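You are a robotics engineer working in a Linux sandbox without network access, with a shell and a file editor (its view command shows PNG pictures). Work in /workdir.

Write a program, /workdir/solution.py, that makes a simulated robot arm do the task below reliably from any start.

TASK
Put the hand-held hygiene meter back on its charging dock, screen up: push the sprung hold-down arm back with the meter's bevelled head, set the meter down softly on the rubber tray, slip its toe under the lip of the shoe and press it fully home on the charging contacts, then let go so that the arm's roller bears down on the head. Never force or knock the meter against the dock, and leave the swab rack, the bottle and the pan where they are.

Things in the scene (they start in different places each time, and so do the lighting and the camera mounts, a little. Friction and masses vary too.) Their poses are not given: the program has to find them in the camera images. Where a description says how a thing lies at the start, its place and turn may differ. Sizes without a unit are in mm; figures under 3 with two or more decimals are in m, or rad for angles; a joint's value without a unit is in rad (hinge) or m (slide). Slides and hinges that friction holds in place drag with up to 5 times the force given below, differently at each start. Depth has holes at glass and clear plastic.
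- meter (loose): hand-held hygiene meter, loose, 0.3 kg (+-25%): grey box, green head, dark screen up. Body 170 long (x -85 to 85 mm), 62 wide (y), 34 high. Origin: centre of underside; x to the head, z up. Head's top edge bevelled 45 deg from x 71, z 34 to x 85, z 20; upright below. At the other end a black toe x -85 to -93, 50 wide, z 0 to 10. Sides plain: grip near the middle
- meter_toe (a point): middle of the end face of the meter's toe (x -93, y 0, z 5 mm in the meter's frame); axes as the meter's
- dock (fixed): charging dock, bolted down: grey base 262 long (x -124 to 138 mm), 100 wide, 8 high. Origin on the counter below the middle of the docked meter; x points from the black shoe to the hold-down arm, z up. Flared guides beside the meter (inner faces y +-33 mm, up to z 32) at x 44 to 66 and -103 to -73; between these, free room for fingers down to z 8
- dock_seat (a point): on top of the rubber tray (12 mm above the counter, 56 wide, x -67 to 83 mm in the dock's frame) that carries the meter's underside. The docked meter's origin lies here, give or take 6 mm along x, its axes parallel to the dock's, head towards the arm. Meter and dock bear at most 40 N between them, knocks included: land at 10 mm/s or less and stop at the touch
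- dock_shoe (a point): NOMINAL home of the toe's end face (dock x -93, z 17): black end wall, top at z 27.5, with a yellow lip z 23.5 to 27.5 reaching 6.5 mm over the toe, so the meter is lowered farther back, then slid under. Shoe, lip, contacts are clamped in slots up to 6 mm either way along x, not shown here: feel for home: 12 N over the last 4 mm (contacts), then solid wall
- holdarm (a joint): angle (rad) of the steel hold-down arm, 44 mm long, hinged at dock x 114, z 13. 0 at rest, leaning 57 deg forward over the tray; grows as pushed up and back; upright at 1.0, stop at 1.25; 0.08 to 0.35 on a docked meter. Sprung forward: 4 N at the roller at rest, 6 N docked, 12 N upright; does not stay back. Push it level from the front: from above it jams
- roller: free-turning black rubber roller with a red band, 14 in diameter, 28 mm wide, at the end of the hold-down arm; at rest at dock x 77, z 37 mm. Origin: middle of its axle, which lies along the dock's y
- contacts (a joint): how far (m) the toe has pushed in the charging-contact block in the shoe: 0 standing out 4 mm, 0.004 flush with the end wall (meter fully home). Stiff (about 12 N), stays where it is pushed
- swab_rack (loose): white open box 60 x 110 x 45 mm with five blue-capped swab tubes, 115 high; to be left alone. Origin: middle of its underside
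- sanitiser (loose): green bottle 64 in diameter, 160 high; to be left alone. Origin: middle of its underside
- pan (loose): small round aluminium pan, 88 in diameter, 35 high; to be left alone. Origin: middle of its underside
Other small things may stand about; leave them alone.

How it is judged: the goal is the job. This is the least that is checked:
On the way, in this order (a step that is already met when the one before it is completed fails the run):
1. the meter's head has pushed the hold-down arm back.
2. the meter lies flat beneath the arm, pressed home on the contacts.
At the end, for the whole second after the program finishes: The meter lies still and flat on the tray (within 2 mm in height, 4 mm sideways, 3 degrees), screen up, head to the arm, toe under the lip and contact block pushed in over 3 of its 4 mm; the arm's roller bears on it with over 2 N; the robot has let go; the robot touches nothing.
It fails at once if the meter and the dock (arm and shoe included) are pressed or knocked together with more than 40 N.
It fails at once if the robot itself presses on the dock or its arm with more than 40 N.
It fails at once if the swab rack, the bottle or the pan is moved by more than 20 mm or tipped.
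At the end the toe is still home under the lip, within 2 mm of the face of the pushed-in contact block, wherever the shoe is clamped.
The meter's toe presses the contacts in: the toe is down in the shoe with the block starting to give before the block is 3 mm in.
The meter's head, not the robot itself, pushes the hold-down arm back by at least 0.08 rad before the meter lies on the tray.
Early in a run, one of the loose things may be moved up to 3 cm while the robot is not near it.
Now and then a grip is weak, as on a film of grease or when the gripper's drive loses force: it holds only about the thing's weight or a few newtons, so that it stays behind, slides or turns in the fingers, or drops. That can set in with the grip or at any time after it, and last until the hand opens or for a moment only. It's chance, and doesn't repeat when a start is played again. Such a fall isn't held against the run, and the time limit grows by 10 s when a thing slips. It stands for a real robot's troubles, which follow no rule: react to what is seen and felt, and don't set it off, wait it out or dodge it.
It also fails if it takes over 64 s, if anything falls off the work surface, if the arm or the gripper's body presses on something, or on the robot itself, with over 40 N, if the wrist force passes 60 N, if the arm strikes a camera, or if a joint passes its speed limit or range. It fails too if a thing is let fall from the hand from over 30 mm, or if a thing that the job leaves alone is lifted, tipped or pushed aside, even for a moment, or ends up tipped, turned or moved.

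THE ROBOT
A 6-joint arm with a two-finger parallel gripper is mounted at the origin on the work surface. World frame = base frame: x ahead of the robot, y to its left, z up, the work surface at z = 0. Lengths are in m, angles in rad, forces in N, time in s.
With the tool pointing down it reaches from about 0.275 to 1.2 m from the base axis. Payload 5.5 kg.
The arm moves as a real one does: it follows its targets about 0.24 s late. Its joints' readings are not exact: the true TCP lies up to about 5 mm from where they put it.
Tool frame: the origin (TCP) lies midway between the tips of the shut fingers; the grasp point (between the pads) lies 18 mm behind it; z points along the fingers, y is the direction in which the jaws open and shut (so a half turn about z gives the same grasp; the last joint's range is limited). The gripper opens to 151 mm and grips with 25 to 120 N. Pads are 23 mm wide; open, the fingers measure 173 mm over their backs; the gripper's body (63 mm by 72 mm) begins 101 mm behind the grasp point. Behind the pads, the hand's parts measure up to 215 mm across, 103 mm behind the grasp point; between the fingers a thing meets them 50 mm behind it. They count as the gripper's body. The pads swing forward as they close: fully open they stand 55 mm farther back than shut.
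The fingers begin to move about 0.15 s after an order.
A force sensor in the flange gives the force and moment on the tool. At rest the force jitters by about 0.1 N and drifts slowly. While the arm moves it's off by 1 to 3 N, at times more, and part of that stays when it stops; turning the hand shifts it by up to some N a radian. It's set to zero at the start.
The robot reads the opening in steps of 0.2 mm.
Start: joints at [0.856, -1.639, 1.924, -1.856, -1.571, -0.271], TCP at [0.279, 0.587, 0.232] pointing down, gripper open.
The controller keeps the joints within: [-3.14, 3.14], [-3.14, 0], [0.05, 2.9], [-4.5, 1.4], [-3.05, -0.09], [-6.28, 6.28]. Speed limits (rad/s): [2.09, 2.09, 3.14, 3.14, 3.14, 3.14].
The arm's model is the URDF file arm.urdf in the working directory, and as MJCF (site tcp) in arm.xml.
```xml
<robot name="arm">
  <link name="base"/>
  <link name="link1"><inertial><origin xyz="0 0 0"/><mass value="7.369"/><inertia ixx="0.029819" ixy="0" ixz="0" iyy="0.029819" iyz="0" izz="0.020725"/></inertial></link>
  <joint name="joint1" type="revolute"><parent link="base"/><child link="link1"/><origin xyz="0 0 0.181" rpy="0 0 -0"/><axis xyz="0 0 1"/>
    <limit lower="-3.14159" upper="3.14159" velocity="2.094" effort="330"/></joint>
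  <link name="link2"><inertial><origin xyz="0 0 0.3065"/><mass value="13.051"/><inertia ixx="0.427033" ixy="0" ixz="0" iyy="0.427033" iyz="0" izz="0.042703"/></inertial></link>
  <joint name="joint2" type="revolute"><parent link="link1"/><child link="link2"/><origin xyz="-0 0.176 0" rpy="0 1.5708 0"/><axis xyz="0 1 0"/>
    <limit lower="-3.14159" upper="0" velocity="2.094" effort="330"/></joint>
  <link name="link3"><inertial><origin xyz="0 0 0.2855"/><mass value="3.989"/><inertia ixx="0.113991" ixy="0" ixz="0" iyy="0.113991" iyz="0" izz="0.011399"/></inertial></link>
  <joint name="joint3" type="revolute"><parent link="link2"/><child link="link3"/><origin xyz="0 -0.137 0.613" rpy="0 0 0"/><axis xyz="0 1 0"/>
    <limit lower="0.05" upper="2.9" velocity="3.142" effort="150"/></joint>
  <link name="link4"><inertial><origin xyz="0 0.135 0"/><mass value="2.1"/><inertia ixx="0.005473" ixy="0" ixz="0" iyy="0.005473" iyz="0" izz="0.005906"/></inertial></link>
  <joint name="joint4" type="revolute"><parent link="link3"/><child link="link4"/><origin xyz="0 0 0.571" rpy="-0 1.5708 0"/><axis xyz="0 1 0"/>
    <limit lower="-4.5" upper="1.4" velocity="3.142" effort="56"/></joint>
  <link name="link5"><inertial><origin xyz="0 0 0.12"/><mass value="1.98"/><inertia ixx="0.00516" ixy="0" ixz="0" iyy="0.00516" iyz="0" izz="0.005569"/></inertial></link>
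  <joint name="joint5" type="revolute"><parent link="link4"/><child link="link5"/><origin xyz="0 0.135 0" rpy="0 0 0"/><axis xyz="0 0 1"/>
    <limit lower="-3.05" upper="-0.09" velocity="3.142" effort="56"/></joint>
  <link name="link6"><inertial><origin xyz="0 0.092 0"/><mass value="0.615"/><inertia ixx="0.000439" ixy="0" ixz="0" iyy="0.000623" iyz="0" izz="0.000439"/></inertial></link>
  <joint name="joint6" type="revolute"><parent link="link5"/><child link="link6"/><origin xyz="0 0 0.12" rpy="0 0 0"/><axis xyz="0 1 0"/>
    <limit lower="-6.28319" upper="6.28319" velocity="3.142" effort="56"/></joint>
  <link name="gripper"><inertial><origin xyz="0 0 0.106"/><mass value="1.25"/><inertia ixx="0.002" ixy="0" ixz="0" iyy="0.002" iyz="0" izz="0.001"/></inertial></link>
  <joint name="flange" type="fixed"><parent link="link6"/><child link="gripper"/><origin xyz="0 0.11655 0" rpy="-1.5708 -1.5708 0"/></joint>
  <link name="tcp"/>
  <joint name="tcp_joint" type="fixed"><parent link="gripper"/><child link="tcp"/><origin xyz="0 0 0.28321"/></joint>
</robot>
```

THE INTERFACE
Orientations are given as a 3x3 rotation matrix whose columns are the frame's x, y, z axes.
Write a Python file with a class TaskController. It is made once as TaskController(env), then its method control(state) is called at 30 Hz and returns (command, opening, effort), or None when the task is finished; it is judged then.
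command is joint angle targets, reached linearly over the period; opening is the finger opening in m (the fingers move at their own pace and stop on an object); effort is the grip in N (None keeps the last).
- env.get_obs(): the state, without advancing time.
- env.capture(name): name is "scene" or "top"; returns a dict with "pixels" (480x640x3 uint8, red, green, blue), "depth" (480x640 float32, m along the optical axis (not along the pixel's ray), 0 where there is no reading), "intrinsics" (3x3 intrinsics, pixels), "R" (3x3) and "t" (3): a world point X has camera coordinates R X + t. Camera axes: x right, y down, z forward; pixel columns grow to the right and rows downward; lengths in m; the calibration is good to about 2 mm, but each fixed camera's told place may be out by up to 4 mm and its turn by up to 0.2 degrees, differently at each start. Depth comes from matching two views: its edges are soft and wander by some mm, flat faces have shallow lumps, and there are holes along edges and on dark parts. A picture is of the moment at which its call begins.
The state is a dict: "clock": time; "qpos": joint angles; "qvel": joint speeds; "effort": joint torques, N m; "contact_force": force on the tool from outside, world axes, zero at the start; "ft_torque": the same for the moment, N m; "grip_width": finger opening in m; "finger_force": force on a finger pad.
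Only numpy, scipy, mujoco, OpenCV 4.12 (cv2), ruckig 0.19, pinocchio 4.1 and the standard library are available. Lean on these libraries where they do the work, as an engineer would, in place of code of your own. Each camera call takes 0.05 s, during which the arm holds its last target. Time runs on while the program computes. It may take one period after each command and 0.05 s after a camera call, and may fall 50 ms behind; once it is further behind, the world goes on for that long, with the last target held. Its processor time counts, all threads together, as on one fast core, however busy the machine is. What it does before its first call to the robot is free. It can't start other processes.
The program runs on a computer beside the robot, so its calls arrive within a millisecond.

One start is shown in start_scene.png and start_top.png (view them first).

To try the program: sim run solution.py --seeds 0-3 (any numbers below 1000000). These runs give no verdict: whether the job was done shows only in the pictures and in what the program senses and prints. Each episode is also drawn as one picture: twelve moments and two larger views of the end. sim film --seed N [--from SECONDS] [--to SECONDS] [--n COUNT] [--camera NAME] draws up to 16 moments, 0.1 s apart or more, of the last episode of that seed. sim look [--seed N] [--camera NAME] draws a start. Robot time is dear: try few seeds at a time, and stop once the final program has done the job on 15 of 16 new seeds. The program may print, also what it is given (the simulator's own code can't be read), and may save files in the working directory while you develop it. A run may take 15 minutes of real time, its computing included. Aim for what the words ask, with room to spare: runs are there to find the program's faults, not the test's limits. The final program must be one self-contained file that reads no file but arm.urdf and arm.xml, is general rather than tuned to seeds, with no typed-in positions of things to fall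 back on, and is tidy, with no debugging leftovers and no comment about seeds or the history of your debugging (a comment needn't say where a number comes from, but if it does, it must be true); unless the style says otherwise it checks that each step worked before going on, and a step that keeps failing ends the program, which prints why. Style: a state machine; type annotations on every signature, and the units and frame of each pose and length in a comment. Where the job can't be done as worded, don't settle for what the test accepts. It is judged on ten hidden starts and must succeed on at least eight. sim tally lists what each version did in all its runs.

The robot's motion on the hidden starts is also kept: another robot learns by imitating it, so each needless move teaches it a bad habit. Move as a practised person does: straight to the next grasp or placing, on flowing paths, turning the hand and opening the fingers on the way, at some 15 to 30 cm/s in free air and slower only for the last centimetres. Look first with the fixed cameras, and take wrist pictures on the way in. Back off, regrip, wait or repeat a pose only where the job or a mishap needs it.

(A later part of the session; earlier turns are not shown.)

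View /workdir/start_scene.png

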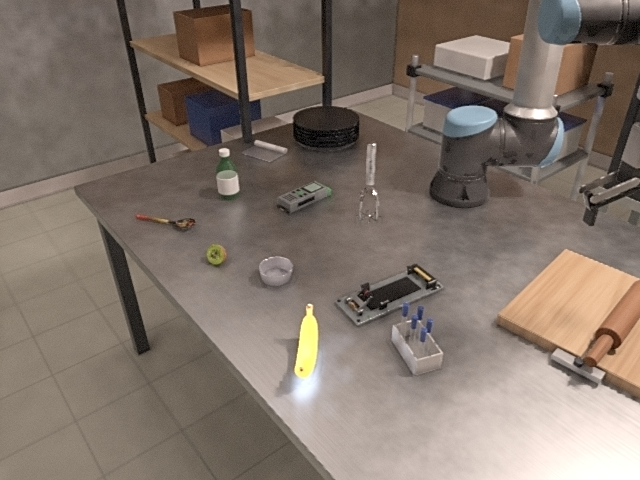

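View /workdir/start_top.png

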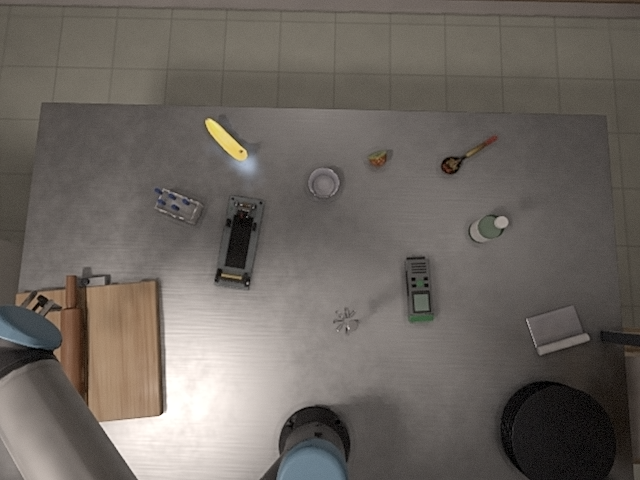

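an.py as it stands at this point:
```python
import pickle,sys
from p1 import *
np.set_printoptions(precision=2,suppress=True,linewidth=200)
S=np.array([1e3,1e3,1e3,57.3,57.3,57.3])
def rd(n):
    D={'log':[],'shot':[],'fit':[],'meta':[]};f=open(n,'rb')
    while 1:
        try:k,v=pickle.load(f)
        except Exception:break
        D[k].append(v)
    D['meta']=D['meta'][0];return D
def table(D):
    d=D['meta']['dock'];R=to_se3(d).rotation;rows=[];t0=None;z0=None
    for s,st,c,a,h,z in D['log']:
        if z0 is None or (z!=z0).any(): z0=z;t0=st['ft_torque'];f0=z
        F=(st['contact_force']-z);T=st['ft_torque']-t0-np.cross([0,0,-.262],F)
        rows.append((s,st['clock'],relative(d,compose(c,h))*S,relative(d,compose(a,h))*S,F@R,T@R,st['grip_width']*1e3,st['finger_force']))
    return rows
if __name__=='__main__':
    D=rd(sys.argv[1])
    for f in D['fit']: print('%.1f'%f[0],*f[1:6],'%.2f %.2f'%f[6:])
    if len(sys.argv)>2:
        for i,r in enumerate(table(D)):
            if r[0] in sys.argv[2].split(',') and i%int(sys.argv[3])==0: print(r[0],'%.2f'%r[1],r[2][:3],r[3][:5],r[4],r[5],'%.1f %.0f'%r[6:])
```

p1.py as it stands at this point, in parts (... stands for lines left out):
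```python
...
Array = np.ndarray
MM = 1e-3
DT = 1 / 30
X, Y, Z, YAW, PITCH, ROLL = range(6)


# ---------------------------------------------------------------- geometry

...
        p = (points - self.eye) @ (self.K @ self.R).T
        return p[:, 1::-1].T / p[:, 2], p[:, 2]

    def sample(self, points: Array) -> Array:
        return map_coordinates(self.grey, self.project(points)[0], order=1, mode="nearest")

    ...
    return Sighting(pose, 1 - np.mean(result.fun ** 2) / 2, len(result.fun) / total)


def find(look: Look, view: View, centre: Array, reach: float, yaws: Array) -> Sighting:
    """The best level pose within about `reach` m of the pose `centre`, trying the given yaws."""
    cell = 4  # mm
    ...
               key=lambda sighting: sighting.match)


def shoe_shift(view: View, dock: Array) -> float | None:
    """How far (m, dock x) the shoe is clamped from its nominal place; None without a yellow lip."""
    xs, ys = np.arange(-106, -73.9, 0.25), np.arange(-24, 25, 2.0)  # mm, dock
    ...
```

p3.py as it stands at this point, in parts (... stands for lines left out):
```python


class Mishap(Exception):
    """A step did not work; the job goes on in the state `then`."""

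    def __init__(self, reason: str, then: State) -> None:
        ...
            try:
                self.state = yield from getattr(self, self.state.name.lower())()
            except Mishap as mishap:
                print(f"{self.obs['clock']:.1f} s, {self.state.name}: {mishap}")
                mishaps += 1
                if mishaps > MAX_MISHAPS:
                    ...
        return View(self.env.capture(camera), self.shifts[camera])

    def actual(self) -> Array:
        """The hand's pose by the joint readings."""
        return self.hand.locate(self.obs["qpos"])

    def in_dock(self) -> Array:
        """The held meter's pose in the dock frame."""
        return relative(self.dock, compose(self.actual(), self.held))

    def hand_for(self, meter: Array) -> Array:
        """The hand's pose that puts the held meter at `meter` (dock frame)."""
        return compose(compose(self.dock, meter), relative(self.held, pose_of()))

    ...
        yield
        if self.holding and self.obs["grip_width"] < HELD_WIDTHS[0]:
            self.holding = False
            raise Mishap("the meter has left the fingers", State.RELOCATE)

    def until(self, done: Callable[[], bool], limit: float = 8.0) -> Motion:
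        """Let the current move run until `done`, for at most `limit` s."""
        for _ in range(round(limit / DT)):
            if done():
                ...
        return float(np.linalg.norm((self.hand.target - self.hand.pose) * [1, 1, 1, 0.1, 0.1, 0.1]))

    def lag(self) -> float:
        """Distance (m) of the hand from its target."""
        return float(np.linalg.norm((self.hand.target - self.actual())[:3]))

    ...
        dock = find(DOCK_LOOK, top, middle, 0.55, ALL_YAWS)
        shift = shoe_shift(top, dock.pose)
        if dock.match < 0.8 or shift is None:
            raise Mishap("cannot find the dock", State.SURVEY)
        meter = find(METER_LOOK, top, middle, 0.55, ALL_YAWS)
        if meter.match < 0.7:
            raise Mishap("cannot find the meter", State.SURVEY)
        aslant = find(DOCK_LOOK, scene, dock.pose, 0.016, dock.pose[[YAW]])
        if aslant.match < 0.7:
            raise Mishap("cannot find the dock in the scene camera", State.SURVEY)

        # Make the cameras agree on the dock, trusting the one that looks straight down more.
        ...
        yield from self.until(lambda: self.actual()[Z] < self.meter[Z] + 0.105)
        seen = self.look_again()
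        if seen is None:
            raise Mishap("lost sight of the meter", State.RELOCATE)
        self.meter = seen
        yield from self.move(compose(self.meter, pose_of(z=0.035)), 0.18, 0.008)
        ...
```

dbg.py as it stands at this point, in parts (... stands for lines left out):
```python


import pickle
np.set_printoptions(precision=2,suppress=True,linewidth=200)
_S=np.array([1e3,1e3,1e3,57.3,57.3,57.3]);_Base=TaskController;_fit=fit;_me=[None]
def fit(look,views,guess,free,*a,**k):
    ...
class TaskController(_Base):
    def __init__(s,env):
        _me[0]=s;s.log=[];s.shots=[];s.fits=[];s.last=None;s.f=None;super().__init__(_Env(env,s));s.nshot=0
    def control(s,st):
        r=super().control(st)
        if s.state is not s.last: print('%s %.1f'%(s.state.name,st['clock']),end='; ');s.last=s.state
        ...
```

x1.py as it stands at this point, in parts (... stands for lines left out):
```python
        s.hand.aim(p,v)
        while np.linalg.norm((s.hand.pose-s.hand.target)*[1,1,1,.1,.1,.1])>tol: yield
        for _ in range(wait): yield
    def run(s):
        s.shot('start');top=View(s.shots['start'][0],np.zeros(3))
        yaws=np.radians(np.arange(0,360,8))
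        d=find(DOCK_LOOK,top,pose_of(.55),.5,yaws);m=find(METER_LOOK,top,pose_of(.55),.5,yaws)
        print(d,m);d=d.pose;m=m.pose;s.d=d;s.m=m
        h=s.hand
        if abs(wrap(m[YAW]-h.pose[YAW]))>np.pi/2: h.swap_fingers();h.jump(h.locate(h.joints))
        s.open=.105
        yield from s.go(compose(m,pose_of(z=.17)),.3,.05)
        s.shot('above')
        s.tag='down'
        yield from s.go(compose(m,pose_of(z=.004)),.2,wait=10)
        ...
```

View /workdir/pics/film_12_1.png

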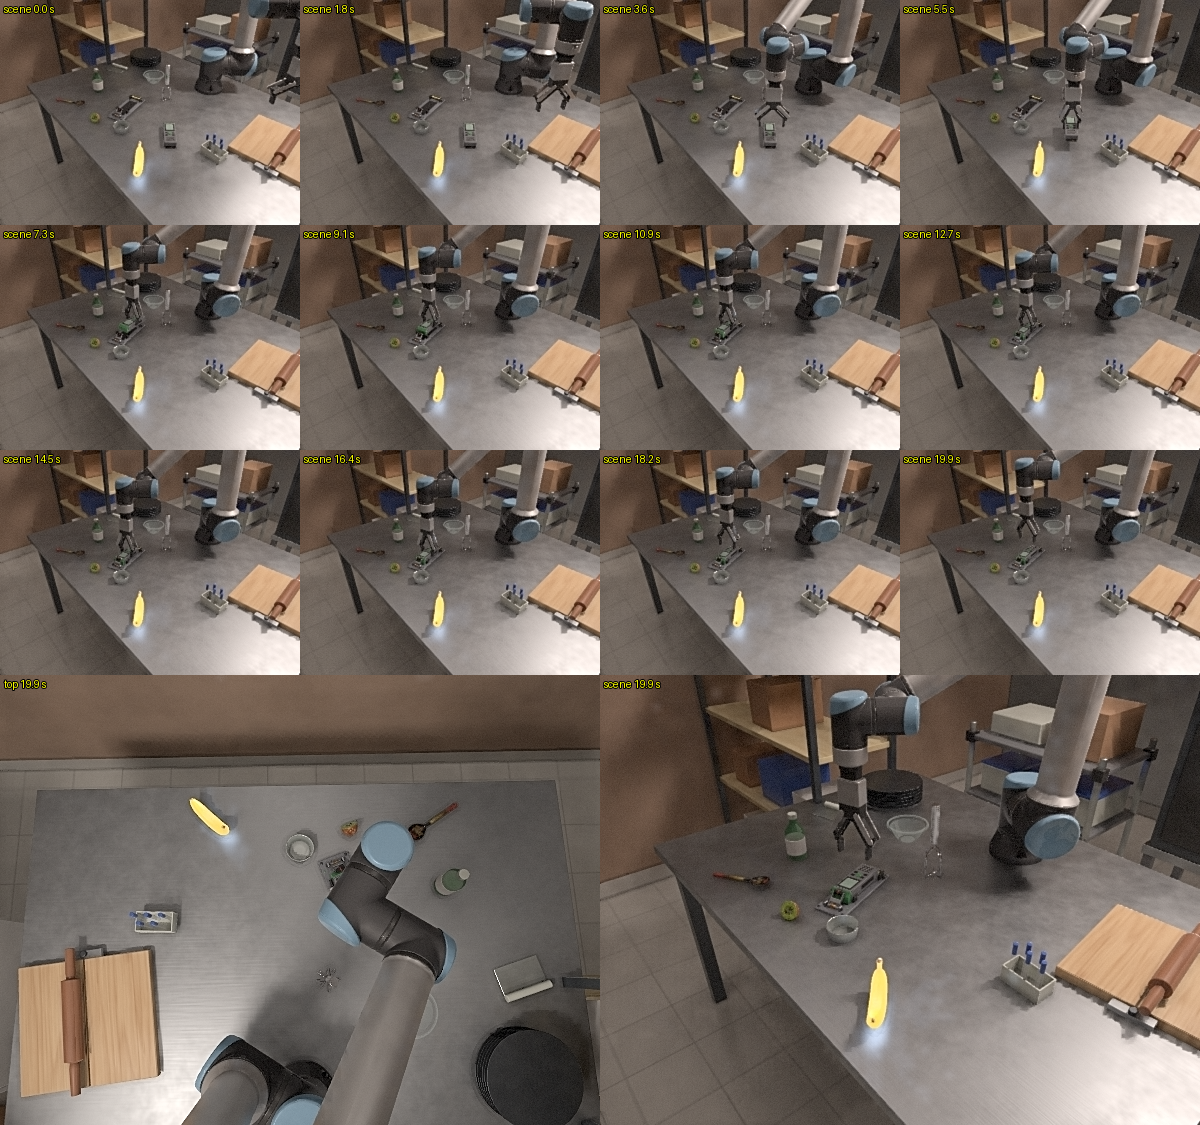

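```bash
cd /workdir; python3 - <<'E'
s=open('p1.py').read()
s=s.replace('''def find(look''','''def find_near(look: Look, view: View, guess: Array, reach: float) -> Sighting:
    """The best match within `reach` m of the pose `guess` along its x and y, without turning it."""
    points, grey = look.expect(view, guess, 3.0)
    if len(points) < 50:
        return Sighting(guess, 0.0, 0.0)
    steps = np.arange(-reach, reach + MM, 0.003)
    shifts = np.array([(x, y, 0) for x in steps for y in steps])
    seen = view.sample(place(guess, (shifts[:, None] + points[::3]).reshape(-1, 3)))
    seen = seen.reshape(len(shifts), -1)
    best = shifts[np.argmax(seen @ standardised(grey[::3]) / (seen.std(1) + 1e-9))]
    return fit(look, [view], compose(guess, pose_of(*best)), (X, Y), (2.0,))


def find(look''')
s=s.replace('''def shoe_shift''','''def tilt_from_depth(view: View, meter: Array) -> Array:
    """The level pose `meter`, raised and tilted to fit the depth of its top face."""
    points = view.points.reshape(-1, 3)
    local = (points - meter[:3]) @ to_se3(meter).rotation
    counter = local[(np.abs(local) < [0.25, 0.25, 0.015]).all(1), Z]
    face = local[(np.abs(local) < [0.06, 0.018, 0.12]).all(1)]
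    if min(len(face), len(counter)) < 50:
        return meter
    slope_x, slope_y, height = np.linalg.lstsq(
        np.column_stack([face[:, :2], np.ones(len(face))]), face[:, Z] - np.median(counter))[0]
    top = pose_of(z=METER_LOOK.plane * MM)
    centre = compose(meter, top)
    centre[:3] += (view.eye - centre[:3]) * (height - centre[Z]) / (view.eye[Z] - centre[Z])
    centre[[PITCH, ROLL]] = -np.arctan(slope_x), np.arctan(slope_y)
    return compose(centre, -top)


def shoe_shift''')
s=s.replace('''X, Y, Z, YAW, PITCH, ROLL = range(6)
''','''X, Y, Z, YAW, PITCH, ROLL = range(6)
ALL_YAWS = np.radians(np.arange(0, 360, 8))
''')
open('p1.py','w').write(s)
E
cat > p3.py <<'E'


# ---------------------------------------------------------------- the job

# The hand
APPROACH_OPENING, RELEASE_OPENING, CLOSED_OPENING = 0.108, 0.085, 0.040  # m
HELD_WIDTHS = (0.054, 0.067)  # m, opening with the meter between the pads
FIRM_GRIP, LIGHT_GRIP = 100.0, 25.0  # N
GRIP_Z = 0.004  # m, TCP above the meter's underside
GRIP_XS = (0.0, -0.015, 0.010, -0.030)  # m, meter frame: places to grip, best first
FREE_SPEED = 0.28  # m/s
ARM_LAG = 0.27  # s, from a command to the force that it causes

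# Places of the meter's origin (m, dock frame)
HOVER = pose_of(-0.028, z=0.060)  # clear of everything on the dock
PUSH_START = pose_of(-0.023, z=0.033)  # above shoe and guides, head level with the roller
ROLLER_X = -0.015  # the head meets the roller
LANDING_X = 0.0105  # from home: the toe passes the lip with 4 mm to spare
TRAY_Z = 0.012

MAX_MISHAPS = 6


class State(Enum):
    """Each state is run by the controller's method of the same name."""
    SURVEY = auto()
    REACH = auto()
    GRASP = auto()
    CARRY = auto()
    ALIGN = auto()
    PUSH = auto()
    LOWER = auto()
    PRESS = auto()
    RELEASE = auto()
    VERIFY = auto()
    SET_ASIDE = auto()
    SET_DOWN = auto()
    RELOCATE = auto()
    DONE = auto()


class Mishap(Exception):
    """A step did not work; the job goes on in the state `then`."""

    def __init__(self, reason: str, then: State) -> None:
        super().__init__(reason)
        self.then = then


Motion = Generator[None, None, None]  # yields once per control period
Step = Generator[None, None, State]  # the same, and returns the next state


class TaskController:
    def __init__(self, env: Any) -> None:
        self.env = env
        self.obs = env.get_obs()
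        self.hand = Hand(self.obs["qpos"])
        self.parked = self.hand.pose  # here the arm is out of the cameras' way
        self.opening, self.effort = float(self.obs["grip_width"]), FIRM_GRIP  # m, N
        self.forces: deque[Array] = deque(maxlen=8)  # N, world: the latest readings
        self.zero = np.zeros(3)  # N, world: the reading without contact
        self.shifts = {"top": np.zeros(3), "scene": np.zeros(3)}  # m, world: camera corrections
        self.obstacles = np.zeros((0, 3))  # m, world
        self.dock = pose_of()  # world; this and the next three are set by the survey
        self.meter = pose_of()  # world: where the meter last lay
        self.free_spot = pose_of()  # world: a place on the counter with room for the meter
        self.home_x = 0.0  # m, dock frame: origin of the docked meter
        self.block_x: float | None = None  # m, dock frame: origin when the toe met the contacts
        self.press_limit = 24.0  # N
        self.pressed_home = False
        self.holding = False
        self.held = pose_of()  # the meter in the hand's frame
        self.state = State.SURVEY
        self.machine = self.run()

    def control(self, state: dict[str, Any]) -> tuple[Array, float, float] | None:
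        self.obs = state
        self.forces.append(np.asarray(state["contact_force"]))
        try:
            next(self.machine)
        except StopIteration:
            return None
        return self.hand.step(), self.opening, self.effort

    def run(self) -> Motion:
        mishaps = 0
        while self.state is not State.DONE:
            try:
                self.state = yield from getattr(self, self.state.name.lower())()
            except Mishap as mishap:
                print(f"{self.obs['clock']:.1f} s, {self.state.name}: {mishap}")
                mishaps += 1
                if mishaps > MAX_MISHAPS:
                    print("Giving up: too many steps have failed.")
                    return
                self.state = mishap.then
        print("The meter is docked.")

    # ------------------------------------------------------------ feeling

    def actual(self) -> Array:
        """The hand's pose by the joint readings."""
        return self.hand.locate(self.obs["qpos"])

    def in_dock(self) -> Array:
        """The held meter's pose in the dock frame."""
        return relative(self.dock, compose(self.actual(), self.held))

    def hand_for(self, meter: Array) -> Array:
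        """The hand's pose that puts the held meter at `meter` (dock frame)."""
        return compose(compose(self.dock, meter), relative(self.held, pose_of()))

    def force(self, samples: int = 2) -> Array:
        """Force on the hand (N, dock axes), averaged over the latest readings."""
        return (np.mean(list(self.forces)[-samples:], 0) - self.zero) @ to_se3(self.dock).rotation

    def tare(self) -> None:
        self.zero = np.mean(list(self.forces)[-5:], 0)

    # ------------------------------------------------------------ looking

    def view(self, camera: str) -> View:
        return View(self.env.capture(camera), self.shifts[camera])

    def see_on_counter(self, guess: Array) -> Array | None:
        """Pose of the meter if it lies flat on the counter at or near the level pose `guess`."""
        for camera in ("scene", "top"):
            view = self.view(camera)
            seen = fit(METER_LOOK, [view], guess, (X, Y, YAW), (2.5,))
            if seen.match > 0.8 and np.linalg.norm((seen.pose - guess)[:2]) < 0.005:
                return guess
            seen = find(METER_LOOK, view, guess, 0.04, guess[YAW] + np.radians(np.arange(-24, 25, 6)))
            if seen.match > 0.72 and seen.share > 0.35:
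                return seen.pose
        return None

    def see_on_tray(self) -> Array | None:
        """Pose of the meter if it lies flat on the tray, toe towards the shoe."""
        view = self.view("scene")
        seen = find_near(METER_LOOK, view, compose(self.dock, pose_of(self.home_x + 0.004, z=TRAY_Z)),
                         0.009)
        tilted = fit(METER_LOOK, [view], seen.pose, (X, Y, PITCH), (2.0,))
        level = abs(tilted.pose[PITCH]) < np.radians(2.5)
        return seen.pose if seen.match > 0.7 and level and self.on_tray(seen.pose) else None

    def see_anywhere(self) -> Array | None:
        """Pose of the meter wherever it lies screen up, level or not."""
        top, scene = self.view("top"), self.view("scene")
        seen = find(METER_LOOK, top, top.aim_point(), 0.55, ALL_YAWS)
        if seen.match < 0.55 or seen.share < 0.7:
            return None
        guess = tilt_from_depth(top, seen.pose)
        if guess[Z] < 0.005 and np.abs(guess[PITCH:]).max() < np.radians(8):
            level = find_near(METER_LOOK, scene, seen.pose, 0.003)
            if min(seen.match, level.match) > 0.8 and not self.over_dock(seen.pose):
                return seen.pose
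        seen = fit(METER_LOOK, [top, scene], guess, tuple(range(6)), (5.0, 3.0, 1.7))
        return seen.pose if seen.match > 0.7 else guess

    def see_held(self, cameras: tuple[str, ...]) -> Array | None:
        """Where the held meter is (its pose in the frame where it is thought to be).

        None if it has turned in the fingers or slid out of reach of the search.
        """
        guess, views = compose(self.actual(), self.held), []
        for camera in cameras:
            travelled = (self.hand.locate(self.env.get_obs()["qpos"]) - self.actual())[:3]
            views.append(View(self.env.capture(camera), self.shifts[camera] - travelled))
        sightings = [find_near(METER_LOOK, view, guess, 0.018) for view in views]
        best = max(sightings, key=lambda seen: seen.match * min(seen.share, 0.4))
        views = [view for view, seen in zip(views, sightings) if seen.match > 0.6]
        if best.match < 0.6:
            return None
        best = fit(METER_LOOK, views, best.pose, (X, Y, Z) if len(views) > 1 else (X, Y), (1.7,))
        tilted = fit(METER_LOOK, views, best.pose, (X, Y, PITCH), (2.0,))
        if abs(tilted.pose[PITCH] - guess[PITCH]) > np.radians(3):
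            return None
        return relative(guess, best.pose)

    # ------------------------------------------------------------ judging places

    def over_dock(self, meter: Array) -> bool:
        """Whether the meter at this pose overlaps the dock's base."""
        corners = np.array([(x, y, 0) for x in np.linspace(-0.09, 0.085, 8) for y in (-0.031, 0.031)])
        local = place(relative(self.dock, meter), corners)
        return bool((np.abs(local[:, :2] - [0.007, 0]) < [0.131, 0.05]).all(1).any())

    def between_guides(self, meter: Array) -> bool:
        local = relative(self.dock, meter)
        return bool((np.abs(local[[X, Y, YAW]]) < [0.06, 0.008, 0.09]).all())

    def on_tray(self, meter: Array) -> bool:
        off = relative(self.dock, meter) - pose_of(self.home_x + 0.005, z=TRAY_Z)
        return bool((np.abs(off) < [0.010, 0.004, 0.0035, 0.05, 0.04, 0.1]).all())

    def grip_pose(self) -> Array:
        """The hand's pose for gripping the meter where the fingers have most room."""
        x, y, z = ((self.obstacles - self.meter[:3]) @ to_se3(self.meter).rotation).T
        beside = (np.abs(y) > 0.033) & (np.abs(y) < 0.072) & (z > 0.008)
        crowding = [max(np.sum(beside & (np.abs(x - grip) < 0.02)), 2) for grip in GRIP_XS]
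        return compose(self.meter, pose_of(GRIP_XS[np.argmin(crowding)], z=GRIP_Z))

    def clear_height(self, goal: Array) -> float:
        """TCP height (m) at which hand and meter pass over everything on the way to `goal`."""
        height = HOVER[Z] + GRIP_Z
        way = goal - self.hand.pose
        way[YAW] = wrap(way[YAW])
        for share in np.linspace(0, 1, 20):
            at = self.hand.pose + share * way
            x, y, z = np.abs((self.obstacles - [at[X], at[Y], 0])
                             @ to_se3(pose_of(yaw=at[YAW])).rotation).T
            # m: half length, half width and height above the TCP of the meter and of the knuckles
            for half_x, half_y, rise in ((0.125, 0.09, 0.0), (0.07, 0.14, 0.07)):
                tops = z[(x < half_x) & (y < half_y)]
                if len(tops) > 4:
                    height = max(height, np.partition(tops, -4)[-4] + 0.025 - rise)
        return height

    # ------------------------------------------------------------ moving

    def tick(self) -> Motion:
        yield
        if self.holding and self.obs["grip_width"] < HELD_WIDTHS[0]:
            self.holding = False
            self.hand.brake()
            raise Mishap("the meter has left the fingers", State.RELOCATE)

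    def until(self, done: Callable[[], bool], limit: float = 8.0) -> Motion:
        """Let the current move run until `done`, for at most `limit` s."""
        for _ in range(round(limit / DT)):
            if done():
                return
            yield from self.tick()

    def pause(self, duration: float) -> Motion:
        yield from self.until(lambda: False, duration)

    def lag(self) -> float:
        """Distance (m) of the hand from its target."""
        return float(np.linalg.norm((self.hand.target - self.actual())[:3]))

    def move(self, target: Array, speed: float, blend: float = 1e-4) -> Motion:
        """Head for the pose `target` until the command is within `blend` m of it."""
        self.hand.aim(target, speed)
        yield from self.until(lambda: self.hand.way_left() < blend)

    def set_off(self, goal: Array) -> Motion:
        """Rise clear of things, then start towards the place above the pose `goal`."""
        start, height = self.hand.pose, max(self.clear_height(goal), goal[Z])
        if start[Z] < height - 0.025:
            start[Z] = height
            yield from self.move(start, 0.2, 0.025)
        self.hand.aim(goal + pose_of(z=height - goal[Z]), FREE_SPEED)

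    def travel(self, goal: Array) -> Motion:
        """Go over things to the place above the pose `goal`, nearly."""
        yield from self.set_off(goal)
        yield from self.until(lambda: self.hand.way_left() < 0.025)

    def nudge(self, step: Array) -> None:
        """Shift the command by `step` (m, dock axes)."""
        self.hand.jump(self.hand.pose + pose_of(*to_se3(self.dock).rotation @ step))

    def creep(self, along: float, up: float) -> Motion:
        """Move for one period at these speeds (m/s, dock x and z), giving way sideways."""
        side = self.force(3)[Y]
        self.nudge(np.array([along, 0.0006 * (side - np.clip(side, -3.5, 3.5)), up]) * DT)
        yield from self.tick()

    def touch_down(self, slow_z: float, lowest_z: float, load: float) -> Generator[None, None, bool]:
        """Lower the meter until `load` N more are felt; False if it gets to `lowest_z` without.

        Heights are those of the meter's origin (m); below `slow_z` it moves at its slowest.
        """
        unloaded = self.force(5)[Z]
        while self.in_dock()[Z] > lowest_z:
            speed = 0.009 if compose(self.hand.pose, self.held)[Z] > slow_z else 0.0035
            yield from self.creep(0.0, -speed)
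            unloaded = min(unloaded + 0.03, self.force(5)[Z])
            if self.force(1)[Z] > unloaded + load:
                self.nudge(np.array([0, 0, speed * ARM_LAG]))
                return True
        return False

    def open_fingers(self, opening: float) -> Motion:
        self.holding, self.opening = False, opening
        yield from self.until(lambda: self.obs["grip_width"] > opening - 0.008, 1.5)

    # ------------------------------------------------------------ the states

    def survey(self) -> Step:
        """Find the dock, its shoe, the meter and everything that stands about."""
        yield
        top, scene = self.view("top"), self.view("scene")
        dock = find(DOCK_LOOK, top, top.aim_point(), 0.55, ALL_YAWS)
        home_x = shoe_shift(top, dock.pose)
        if dock.match < 0.8 or home_x is None:
            raise Mishap("cannot find the dock", State.SURVEY)
        meter = find(METER_LOOK, top, top.aim_point(), 0.55, ALL_YAWS)
        if meter.match < 0.7:
            raise Mishap("cannot find the meter", State.SURVEY)
        aslant = find(DOCK_LOOK, scene, dock.pose, 0.016, dock.pose[[YAW]])
        if aslant.match < 0.7:
            raise Mishap("cannot find the dock in the scene camera", State.SURVEY)

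        # Make the cameras agree on the dock, trusting the one that looks straight down more.
        gap = (aslant.pose - dock.pose)[:3]
        self.shifts = {"top": 0.3 * gap, "scene": -0.7 * gap}
        self.dock, self.home_x = dock.pose + pose_of(*self.shifts["top"]), home_x
        self.meter = self.free_spot = meter.pose + pose_of(*self.shifts["top"])

        points = np.vstack([top.points.reshape(-1, 3) + self.shifts["top"],
                            scene.points.reshape(-1, 3) + self.shifts["scene"]])
        points = points[(points[:, Z] > 0.025) & (points[:, Z] < self.parked[Z] + 0.02)]
        radius = np.hypot(points[:, X], points[:, Y])
        in_meter = np.abs((points - self.meter[:3]) @ to_se3(self.meter).rotation) < [0.11, 0.045, 0.06]
        points = points[(radius > 0.29) & (radius < 1.1) & ~in_meter.all(1)]  # not robot nor meter
        cells = np.round(points / 0.006) @ [1e6, 1e3, 1]
        self.obstacles = points[np.unique(cells, return_index=True)[1]]
        return State.REACH

    def reach(self) -> Step:
        """Bring the open fingers around the meter."""
        if abs(wrap(self.meter[YAW] - self.hand.pose[YAW])) > np.pi / 2:
            self.hand.swap_fingers()
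        self.opening = APPROACH_OPENING
        on_counter = self.meter[Z] == 0
        grip = self.grip_pose()
        if (np.abs(relative(grip, self.hand.pose)[:PITCH]) > [0.04, 0.012, 0.12, 0.12]).any():
            yield from self.travel(compose(grip, pose_of(z=0.10)))
            if on_counter:  # it may have been moved meanwhile: look again when nearly there
                self.hand.aim(compose(grip, pose_of(z=0.035)), 0.18)
                yield from self.until(lambda: self.actual()[Z] < 0.105)
                seen = self.see_on_counter(self.meter)
                if seen is None:
                    raise Mishap("lost sight of the meter", State.RELOCATE)
                self.meter = self.free_spot = seen
                grip = self.grip_pose()
        if relative(grip, self.hand.pose)[Z] > 0.03:
            yield from self.move(compose(grip, pose_of(z=0.03)), 0.18, 0.008)
        self.tare()
        self.hand.aim(grip, 0.07 if on_counter else 0.025)
        yield from self.until(lambda: self.lag() < 0.003 or self.force(1)[Z] > 10, 3.0)
        if self.force(1)[Z] > 10:
            self.hand.jump(self.actual() + pose_of(z=0.005))
            raise Mishap("the fingers have come down on something", State.RELOCATE)
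        return State.GRASP

    def grasp(self) -> Step:
        """Close on the meter; on the dock lightly at first, as the pads push down when they bite."""
        on_dock = self.over_dock(self.meter)
        self.opening, self.effort = CLOSED_OPENING, LIGHT_GRIP if on_dock else FIRM_GRIP
        yield from self.until(lambda: self.obs["grip_width"] < 0.075, 1.5)
        self.tare()
        yield from self.until(lambda: self.obs["grip_width"] < HELD_WIDTHS[1] - 0.004, 0.6)
        yield from self.pause(0.15)
        if on_dock:
            self.effort = FIRM_GRIP
            self.nudge(np.array([0, 0, 0.0006]))
            yield from self.pause(0.4)
        if not HELD_WIDTHS[0] < self.obs["grip_width"] < HELD_WIDTHS[1]:
            raise Mishap("the fingers have not closed on the meter", State.RELOCATE)
        self.holding = True
        self.held = relative(self.actual(), self.meter)
        self.held[[Y, YAW, ROLL]] = 0  # the pads centre and square the meter
        return State.PRESS if self.on_tray(self.meter) else State.CARRY

    def carry(self) -> Step:
        """Lift the meter and bring it above the dock."""
        if self.between_guides(self.meter):  # out of the guides, then away from under the roller
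            x = relative(self.dock, self.meter)[X]
            yield from self.move(self.hand_for(pose_of(x, z=PUSH_START[Z] + 0.002)), 0.025, 0.002)
            yield from self.move(self.hand_for(pose_of(min(x, HOVER[X]), z=PUSH_START[Z] + 0.002)),
                                 0.04, 0.002)
        else:
            yield from self.set_off(self.hand_for(HOVER))
            yield from self.until(lambda: self.actual()[Z] > self.meter[Z] + 0.05, 0.7)
            if self.see_held(("scene",)) is None and self.see_held(("top",)) is None:
                raise Mishap("the meter has slipped in the fingers", State.SET_ASIDE)
            yield from self.until(lambda: self.hand.way_left() < 0.02)
        yield from self.move(self.hand_for(HOVER), 0.15)
        yield from self.until(lambda: self.lag() < 0.003, 1.0)
        return State.ALIGN

    def align(self) -> Step:
        """Measure the held meter against the dock, which cancels camera and joint errors."""
        yield from self.tick()
        error = self.see_held(("scene", "top"))
        if error is None or not -0.045 < -(self.held + error)[X] < 0.014:
            raise Mishap("the meter has slipped in the fingers", State.SET_ASIDE)
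        self.held = compose(self.held, pose_of(error[X], 0, error[Z]))
        # The pads centre the meter, so a sideways error lies between cameras and robot.
        sideways = to_se3(self.dock).rotation[:, Y] * error[Y]
        self.dock = self.dock - pose_of(*sideways)
        self.shifts = {camera: shift - sideways for camera, shift in self.shifts.items()}
        return State.PUSH

    def push(self) -> Step:
        """Push the hold-down arm back, level, until the toe has passed the lip."""
        yield from self.move(self.hand_for(PUSH_START), 0.08, 0.001)
        yield from self.until(lambda: self.lag() < 0.003, 1.0)
        self.tare()
        for _ in range(3):
            self.hand.aim(self.hand_for(pose_of(self.home_x + LANDING_X + 0.001, z=PUSH_START[Z])), 0.025)
            while self.hand.way_left() > 1e-4:
                yield from self.tick()
                if np.linalg.norm(self.force()) > 22:
                    self.hand.jump(self.actual())
                    yield from self.move(self.hand_for(PUSH_START), 0.04)
                    yield from self.move(self.hand_for(HOVER), 0.08)
                    raise Mishap("the meter is blocked", State.CARRY)
                if self.in_dock()[X] > ROLLER_X + 0.008 and self.force(4)[X] > -4.5:
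                    break
            yield from self.pause(0.2)
            error = self.see_held(("scene",)) if self.force(4)[X] < -4.5 else None
            if error is None:
                break
            if abs(error[X]) < 0.003:
                return State.LOWER
            self.held = compose(self.held, pose_of(error[X]))
            if self.held[X] < -0.014:
                break
        yield from self.move(self.hand_for(PUSH_START), 0.04)
        raise Mishap("the meter slips against the hold-down arm", State.SET_DOWN)

    def lower(self) -> Step:
        """Set the meter on the tray and stop at the touch."""
        for _ in range(4):  # a touch higher up may be a guide, which the hand gives way to
            if not (yield from self.touch_down(TRAY_Z + 0.0045, TRAY_Z - 0.005, 3.0)):
                raise Mishap("the tray was not felt", State.RELOCATE)
            if self.in_dock()[Z] < TRAY_Z + 0.005:
                return State.PRESS
            side = self.force(1)[Y]
            self.nudge(np.array([0.0, 0.001 * np.sign(side), 0.0]))
            yield from self.pause(0.3)
        raise Mishap("the meter is held up above the tray", State.SET_DOWN)

    def press(self) -> Step:
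        """Slide the toe under the lip and push the contacts in until the wall is felt."""
        self.pressed_home = False
        trace: list[tuple[float, float]] = []  # dock x (m) and force (N)
        while True:
            x, force = self.in_dock()[X], self.force()[X]
            trace.append((x, force))
            if self.block_x is None and force > 7:
                self.block_x = x
            drag = max([f for at, f in trace if 0.0008 < at - x < 0.002], default=0.0)
            nearly_in = self.block_x is not None and x < self.block_x - 0.003
            speed = 0.008 if x > self.home_x + 0.008 else 0.005
            if force > self.press_limit or (nearly_in and force > max(15, drag + 4.5)):
                break
            if x < self.home_x - 0.006:
                raise Mishap("the fingers slide along the meter", State.RELOCATE)
            yield from self.creep(-speed, 0.00005 * self.force(3)[Z])
        self.nudge(np.array([speed * ARM_LAG + 0.0012, 0, 0]))
        if nearly_in or x < self.home_x + 0.0025:
            self.pressed_home = True
            return State.RELEASE

        # Most likely the toe is against the lip's edge: try again with the toe lower.
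        z = self.in_dock()[Z]
        yield from self.move(self.hand_for(pose_of(self.home_x + LANDING_X, z=z)), 0.01)
        self.held[PITCH] += np.radians(1.0)
        self.block_x, self.press_limit = None, min(self.press_limit + 2, 28)
        yield from self.move(self.hand_for(pose_of(self.home_x + LANDING_X, z=z + 0.004)), 0.01)
        yield from self.pause(0.4)
        raise Mishap("the toe has stopped short of home", State.LOWER)

    def release(self) -> Step:
        """Let go as the pressure eases, and rise clear."""
        yield from self.pause(0.15)
        yield from self.open_fingers(RELEASE_OPENING)
        yield from self.move(self.hand.pose + pose_of(z=0.08), 0.2)
        yield from self.until(lambda: self.lag() < 0.01, 1.0)
        return State.VERIFY

    def docked(self, meter: Array) -> bool:
        return (self.pressed_home and self.on_tray(meter)
                and relative(self.dock, meter)[X] < self.home_x + 0.0025)

    def verify(self) -> Step:
        yield
        seen = self.see_on_tray()
        if seen is None or not self.docked(seen):
            raise Mishap("the meter is not seen to be home", State.RELOCATE)
        return State.DONE

    def set_aside(self) -> Step:
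        """Take a meter that has slipped back to the counter, to grip it afresh."""
        goal = compose(self.free_spot, relative(self.held, pose_of()))
        yield from self.travel(goal)
        self.effort = LIGHT_GRIP  # lets the meter level itself in the fingers
        yield from self.move(goal + pose_of(z=0.045), 0.12)
        yield from self.until(lambda: self.lag() < 0.005, 1.0)
        self.tare()
        self.hand.aim(goal + pose_of(z=0.008), 0.025)
        yield from self.until(lambda: self.lag() < 0.002 or self.force()[Z] > 12, 3.0)
        self.hand.jump(self.actual())
        if self.force()[Z] < 12:
            self.tare()
            yield from self.touch_down(0.003, -0.001, 10.0)
        return State.RELOCATE

    def set_down(self) -> Step:
        """Rest a meter that slips on the dock below it, to grip it afresh."""
        self.effort = LIGHT_GRIP  # lets the meter settle in the fingers
        yield from self.pause(0.3)
        yield from self.touch_down(TRAY_Z + 0.012, TRAY_Z, 9.0)
        return State.RELOCATE

    def relocate(self) -> Step:
        """Open the hand and find the meter again: under the hand or, stepping aside, anywhere."""
        yield from self.open_fingers(APPROACH_OPENING)
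        yield from self.pause(0.2)
        below = pose_of(*self.hand.pose[:2], 0, self.hand.pose[YAW])
        if self.over_dock(below):
            seen = self.see_on_tray()
        else:
            seen = self.see_on_counter(below)
        for way in (0.3, np.inf):  # m, towards the parking place
            if seen is None:
                aside = (self.parked - self.hand.pose)[:2]
                aside *= min(1.0, way / (np.linalg.norm(aside) + 1e-9))
                yield from self.travel(pose_of(*(self.hand.pose[:2] + aside), 0.18, self.hand.pose[YAW]))
                yield from self.until(lambda: self.lag() < 0.01, 2.0)
                seen = self.see_anywhere()
        if seen is None:
            raise Mishap("cannot find the meter lying screen up", State.RELOCATE)
        self.meter = seen
        return State.DONE if self.docked(seen) else State.REACH
E
python3 - <<'E'
s=open('/workdir/p2.py').read()
s=s.replace('''    def jump(''','''    def way_left(self) -> float:
        """Way (m) that the command has still to go; a turn counts as the way of the meter's ends."""
        return float(np.linalg.norm((self.target - self.pose) * [1, 1, 1, 0.1, 0.1, 0.1]))

    def brake(self) -> None:
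        """Give up the target and come to rest smoothly."""
        self.plan.target_position = self.pose + 0.2 * np.array(self.plan.current_velocity)

    def jump(''')
open('/workdir/p2.py','w').write(s)
s=open('/workdir/p1.py').read()
s=s.replace('''    def sample(''','''    def aim_point(self) -> Array:
        """The level pose on the counter in the middle of the picture."""
        return pose_of(*(self.eye - self.R[2] * self.eye[Z] / self.R[2, Z])[:2])

    def sample(''')
open('/workdir/p1.py','w').write(s)
s=open('/workdir/dbg.py').read()
s=s.replace('''    def control(s,st):''','''    def run(s):
        yield from super().run()
        print('END %.1f'%s.obs['clock'])
        if not AUDIT: return
        yield from s.travel(pose_of(s.hand.pose[0]-.12,s.hand.pose[1]+.25,.25,s.hand.pose[YAW]));yield from s.pause(.5)
        V=[s.view('top'),s.view('scene')];g=compose(s.dock,pose_of(s.home_x,z=TRAY_Z));h=pose_of(s.home_x,z=TRAY_Z)
        for n,v,fr in(('top',V[:1],(0,1,3)),('scene',V[1:],(0,1)),('both',V,tuple(range(6)))):
            r=_fit(METER_LOOK,v,g,fr);print(' audit',n,(relative(s.dock,r.pose)-h)*_S,'%.2f %.2f'%(r.match,r.share))
        yield
    def control(s,st):''').replace("import pickle","import pickle\nAUDIT=True")
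open('/workdir/dbg.py','w').write(s)
E
cat > summ.py <<'E'
from an import *
import glob,os
for n in (sys.argv[1:] or sorted(glob.glob('data/r_*.pkl'),key=os.path.getmtime)):
    D=rd(n);T=table(D);h=D['meta']['home_x']*1e3
    g=lambda *s:[r for r in T if r[0] in s]
    try:
        pu,lo,pr=g('PUSH'),g('LOWER'),g('PRESS');pl=pr+g('RELEASE')[:8]
        ro=[r[3][0] for r in pu if r[4][0]<-5 and r[3][2]<37][0]
        w=max(pl,key=lambda r:r[4][0]);pla=[r[4][0] for r in pr if 1<r[3][0]-w[3][0]<3]
        e=[f for f in D['fit'] if f[1]=='ALIGN'][-2]
        print(n[5:-4].ljust(11),'h %4.1f'%h,'al',e[2],(e[5]-[-28,0,60,0,0,0])[:3],'%.2f'%e[6],'roll %.1f'%ro,'landx %.1f z %.1f'%(lo[-1][3][0]-h,lo[-1][3][2]),'dy %.1f'%(pr[-1][2][1]),'Fy %.1f'%max(abs(r[4][1]) for r in lo),'Fland %.0f'%(max(r[4][2] for r in pr[:15])-min(r[4][2] for r in lo[-10:])),'plat %.1f wall %.1f @%.1f'%(np.mean(pla),w[4][0],w[3][0]-h))
    except Exception as e: print(n,'--',repr(e))
E
rm data/r_*; cat p1.py p2.py p3.py dbg.py > dev.py; sim run dev.py --seeds 2-5; python3 summ.py
```

```text
seed 2: ran (25.5 s, 0.6 s of it while the program computed)
  peaks (forces smoothed over 0.04 s; joint_speed as a share of its limit): {'wrist_N': 22.81, 'joint_speed': 0.42}
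  printed:
    SURVEY 0.0; REACH 0.0; /workdir/data/r_522_203.pkl home_x 0.1
    GRASP 5.3; CARRY 5.9; 6.4 s, CARRY: the meter has left the fingers
    RELOCATE 6.4; REACH 7.2; GRASP 9.1; CARRY 9.7; ALIGN 12.5; PUSH 12.5; LOWER 15.0; PRESS 17.6; RELEASE 20.2; VERIFY 21.5; The meter is docked.
    END 21.6
    DONE 21.6;  audit top [ 0.08 -0.25  0.   -0.08  0.    0.  ] 0.94 0.99
     audit scene [-0.69 -1.69  0.    0.    0.    0.  ] 0.95 0.96
     audit both [ 0.23 -0.61  1.01 -0.11 -0.43 -0.33] 0.94 1.95
seed 3: ran (25.14 s, 0.72 s of it while the program computed)
  peaks (forces smoothed over 0.04 s; joint_speed as a share of its limit): {'wrist_N': 34.74, 'joint_speed': 0.44}
  printed:
    SURVEY 0.0; REACH 0.0; /workdir/data/r_568_-119.pkl home_x 6.0
    GRASP 4.1; CARRY 4.7; ALIGN 7.9; PUSH 7.9; LOWER 10.6; 13.4 s, LOWER: the meter is held up above the tray
    SET_DOWN 13.4; RELOCATE 15.9; REACH 16.5; GRASP 17.1; PRESS 18.1; RELEASE 19.9; VERIFY 21.2; The meter is docked.
    END 21.2
    DONE 21.2;  audit top [-0.17  0.47  0.    0.45 -0.    0.  ] 0.97 1.00
     audit scene [-1.75 -1.09  0.    0.   -0.    0.  ] 0.95 0.92
     audit both [-0.25  0.6   1.43  0.37 -0.21 -0.06] 0.96 1.92
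seed 4: ran (25.66 s, 0.74 s of it while the program computed)
  peaks (forces smoothed over 0.04 s; joint_speed as a share of its limit): {'wrist_N': 29.44, 'joint_speed': 0.3}
  printed:
    SURVEY 0.0; REACH 0.0; /workdir/data/r_527_221.pkl home_x 5.0
    GRASP 5.3; CARRY 5.9; ALIGN 8.4; PUSH 8.4; LOWER 11.1; 13.9 s, LOWER: the meter is held up above the tray
    SET_DOWN 13.9; RELOCATE 16.4; REACH 17.0; GRASP 18.0; PRESS 19.0; RELEASE 20.4; VERIFY 21.7; The meter is docked.
    END 21.7
    DONE 21.7;  audit top [-0.12  0.37  0.   -0.07  0.    0.  ] 0.95 0.99
     audit scene [-1.93 -0.83  0.    0.   -0.    0.  ] 0.88 0.99
     audit both [-0.49  1.    1.39 -0.35 -0.11  1.14] 0.91 1.98
seed 5: ran (43.88 s, 0.93 s of it while the program computed)
  peaks (forces smoothed over 0.04 s; joint_speed as a share of its limit): {'wrist_N': 32.11, 'joint_speed': 0.37}
  printed:
    SURVEY 0.0; REACH 0.0; /workdir/data/r_507_-299.pkl home_x -2.4
    GRASP 4.7; CARRY 5.3; ALIGN 8.0; PUSH 8.0; LOWER 10.4; 13.5 s, LOWER: the meter is held up above the tray
    SET_DOWN 13.5; RELOCATE 14.2; REACH 17.7; GRASP 22.4; CARRY 23.4; ALIGN 25.7; PUSH 25.7; LOWER 28.1; 31.2 s, LOWER: the meter is held up above the tray
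    SET_DOWN 31.2; RELOCATE 35.0; REACH 35.7; GRASP 36.3; PRESS 37.3; RELEASE 38.6; VERIFY 39.9; The meter is docked.
    END 39.9
    DONE 39.9;  audit top [-0.1   0.59  0.    0.03 -0.    0.  ] 0.95 1.00
     audit scene [-0.83 -2.47  0.    0.    0.    0.  ] 0.86 0.82
     audit both [-0.17  0.88  1.63 -0.11  0.03 -0.04] 0.91 1.82
seed 2 drawn, picture: /workdir/pics/film_16_2.png
seed 3 drawn, picture: /workdir/pics/film_16_3.png
seed 4 drawn, picture: /workdir/pics/film_16_4.png
seed 5 drawn, picture: /workdir/pics/film_16_5.png
4 run
r_527_221   h  5.0 al 1 [-3.15 -1.96 -0.2 ] 0.75 roll -16.6 landx 9.0 z 27.1 dy -0.9 Fy 3.3 Fland 11 plat 9.2 wall 17.0 @-3.8
r_568_-119  h  6.0 al 1 [ 1.74 -0.13 -0.08] 0.93 roll -16.5 landx 9.3 z 26.6 dy 1.2 Fy 4.5 Fland 15 plat 9.7 wall 16.8 @-2.5
r_522_203   h  0.1 al 2 [9.98 3.57 1.17] 0.93 roll -14.7 landx 9.8 z 13.8 dy -5.2 Fy 2.2 Fland 15 plat 8.4 wall 17.3 @-0.7
r_507_-299  h -2.4 al 1 [ 0.25 -0.72 -2.08] 0.84 roll -14.1 landx 9.9 z 24.1 dy 2.8 Fy 4.4 Fland 11 plat 10.3 wall 17.3 @-1.0
```

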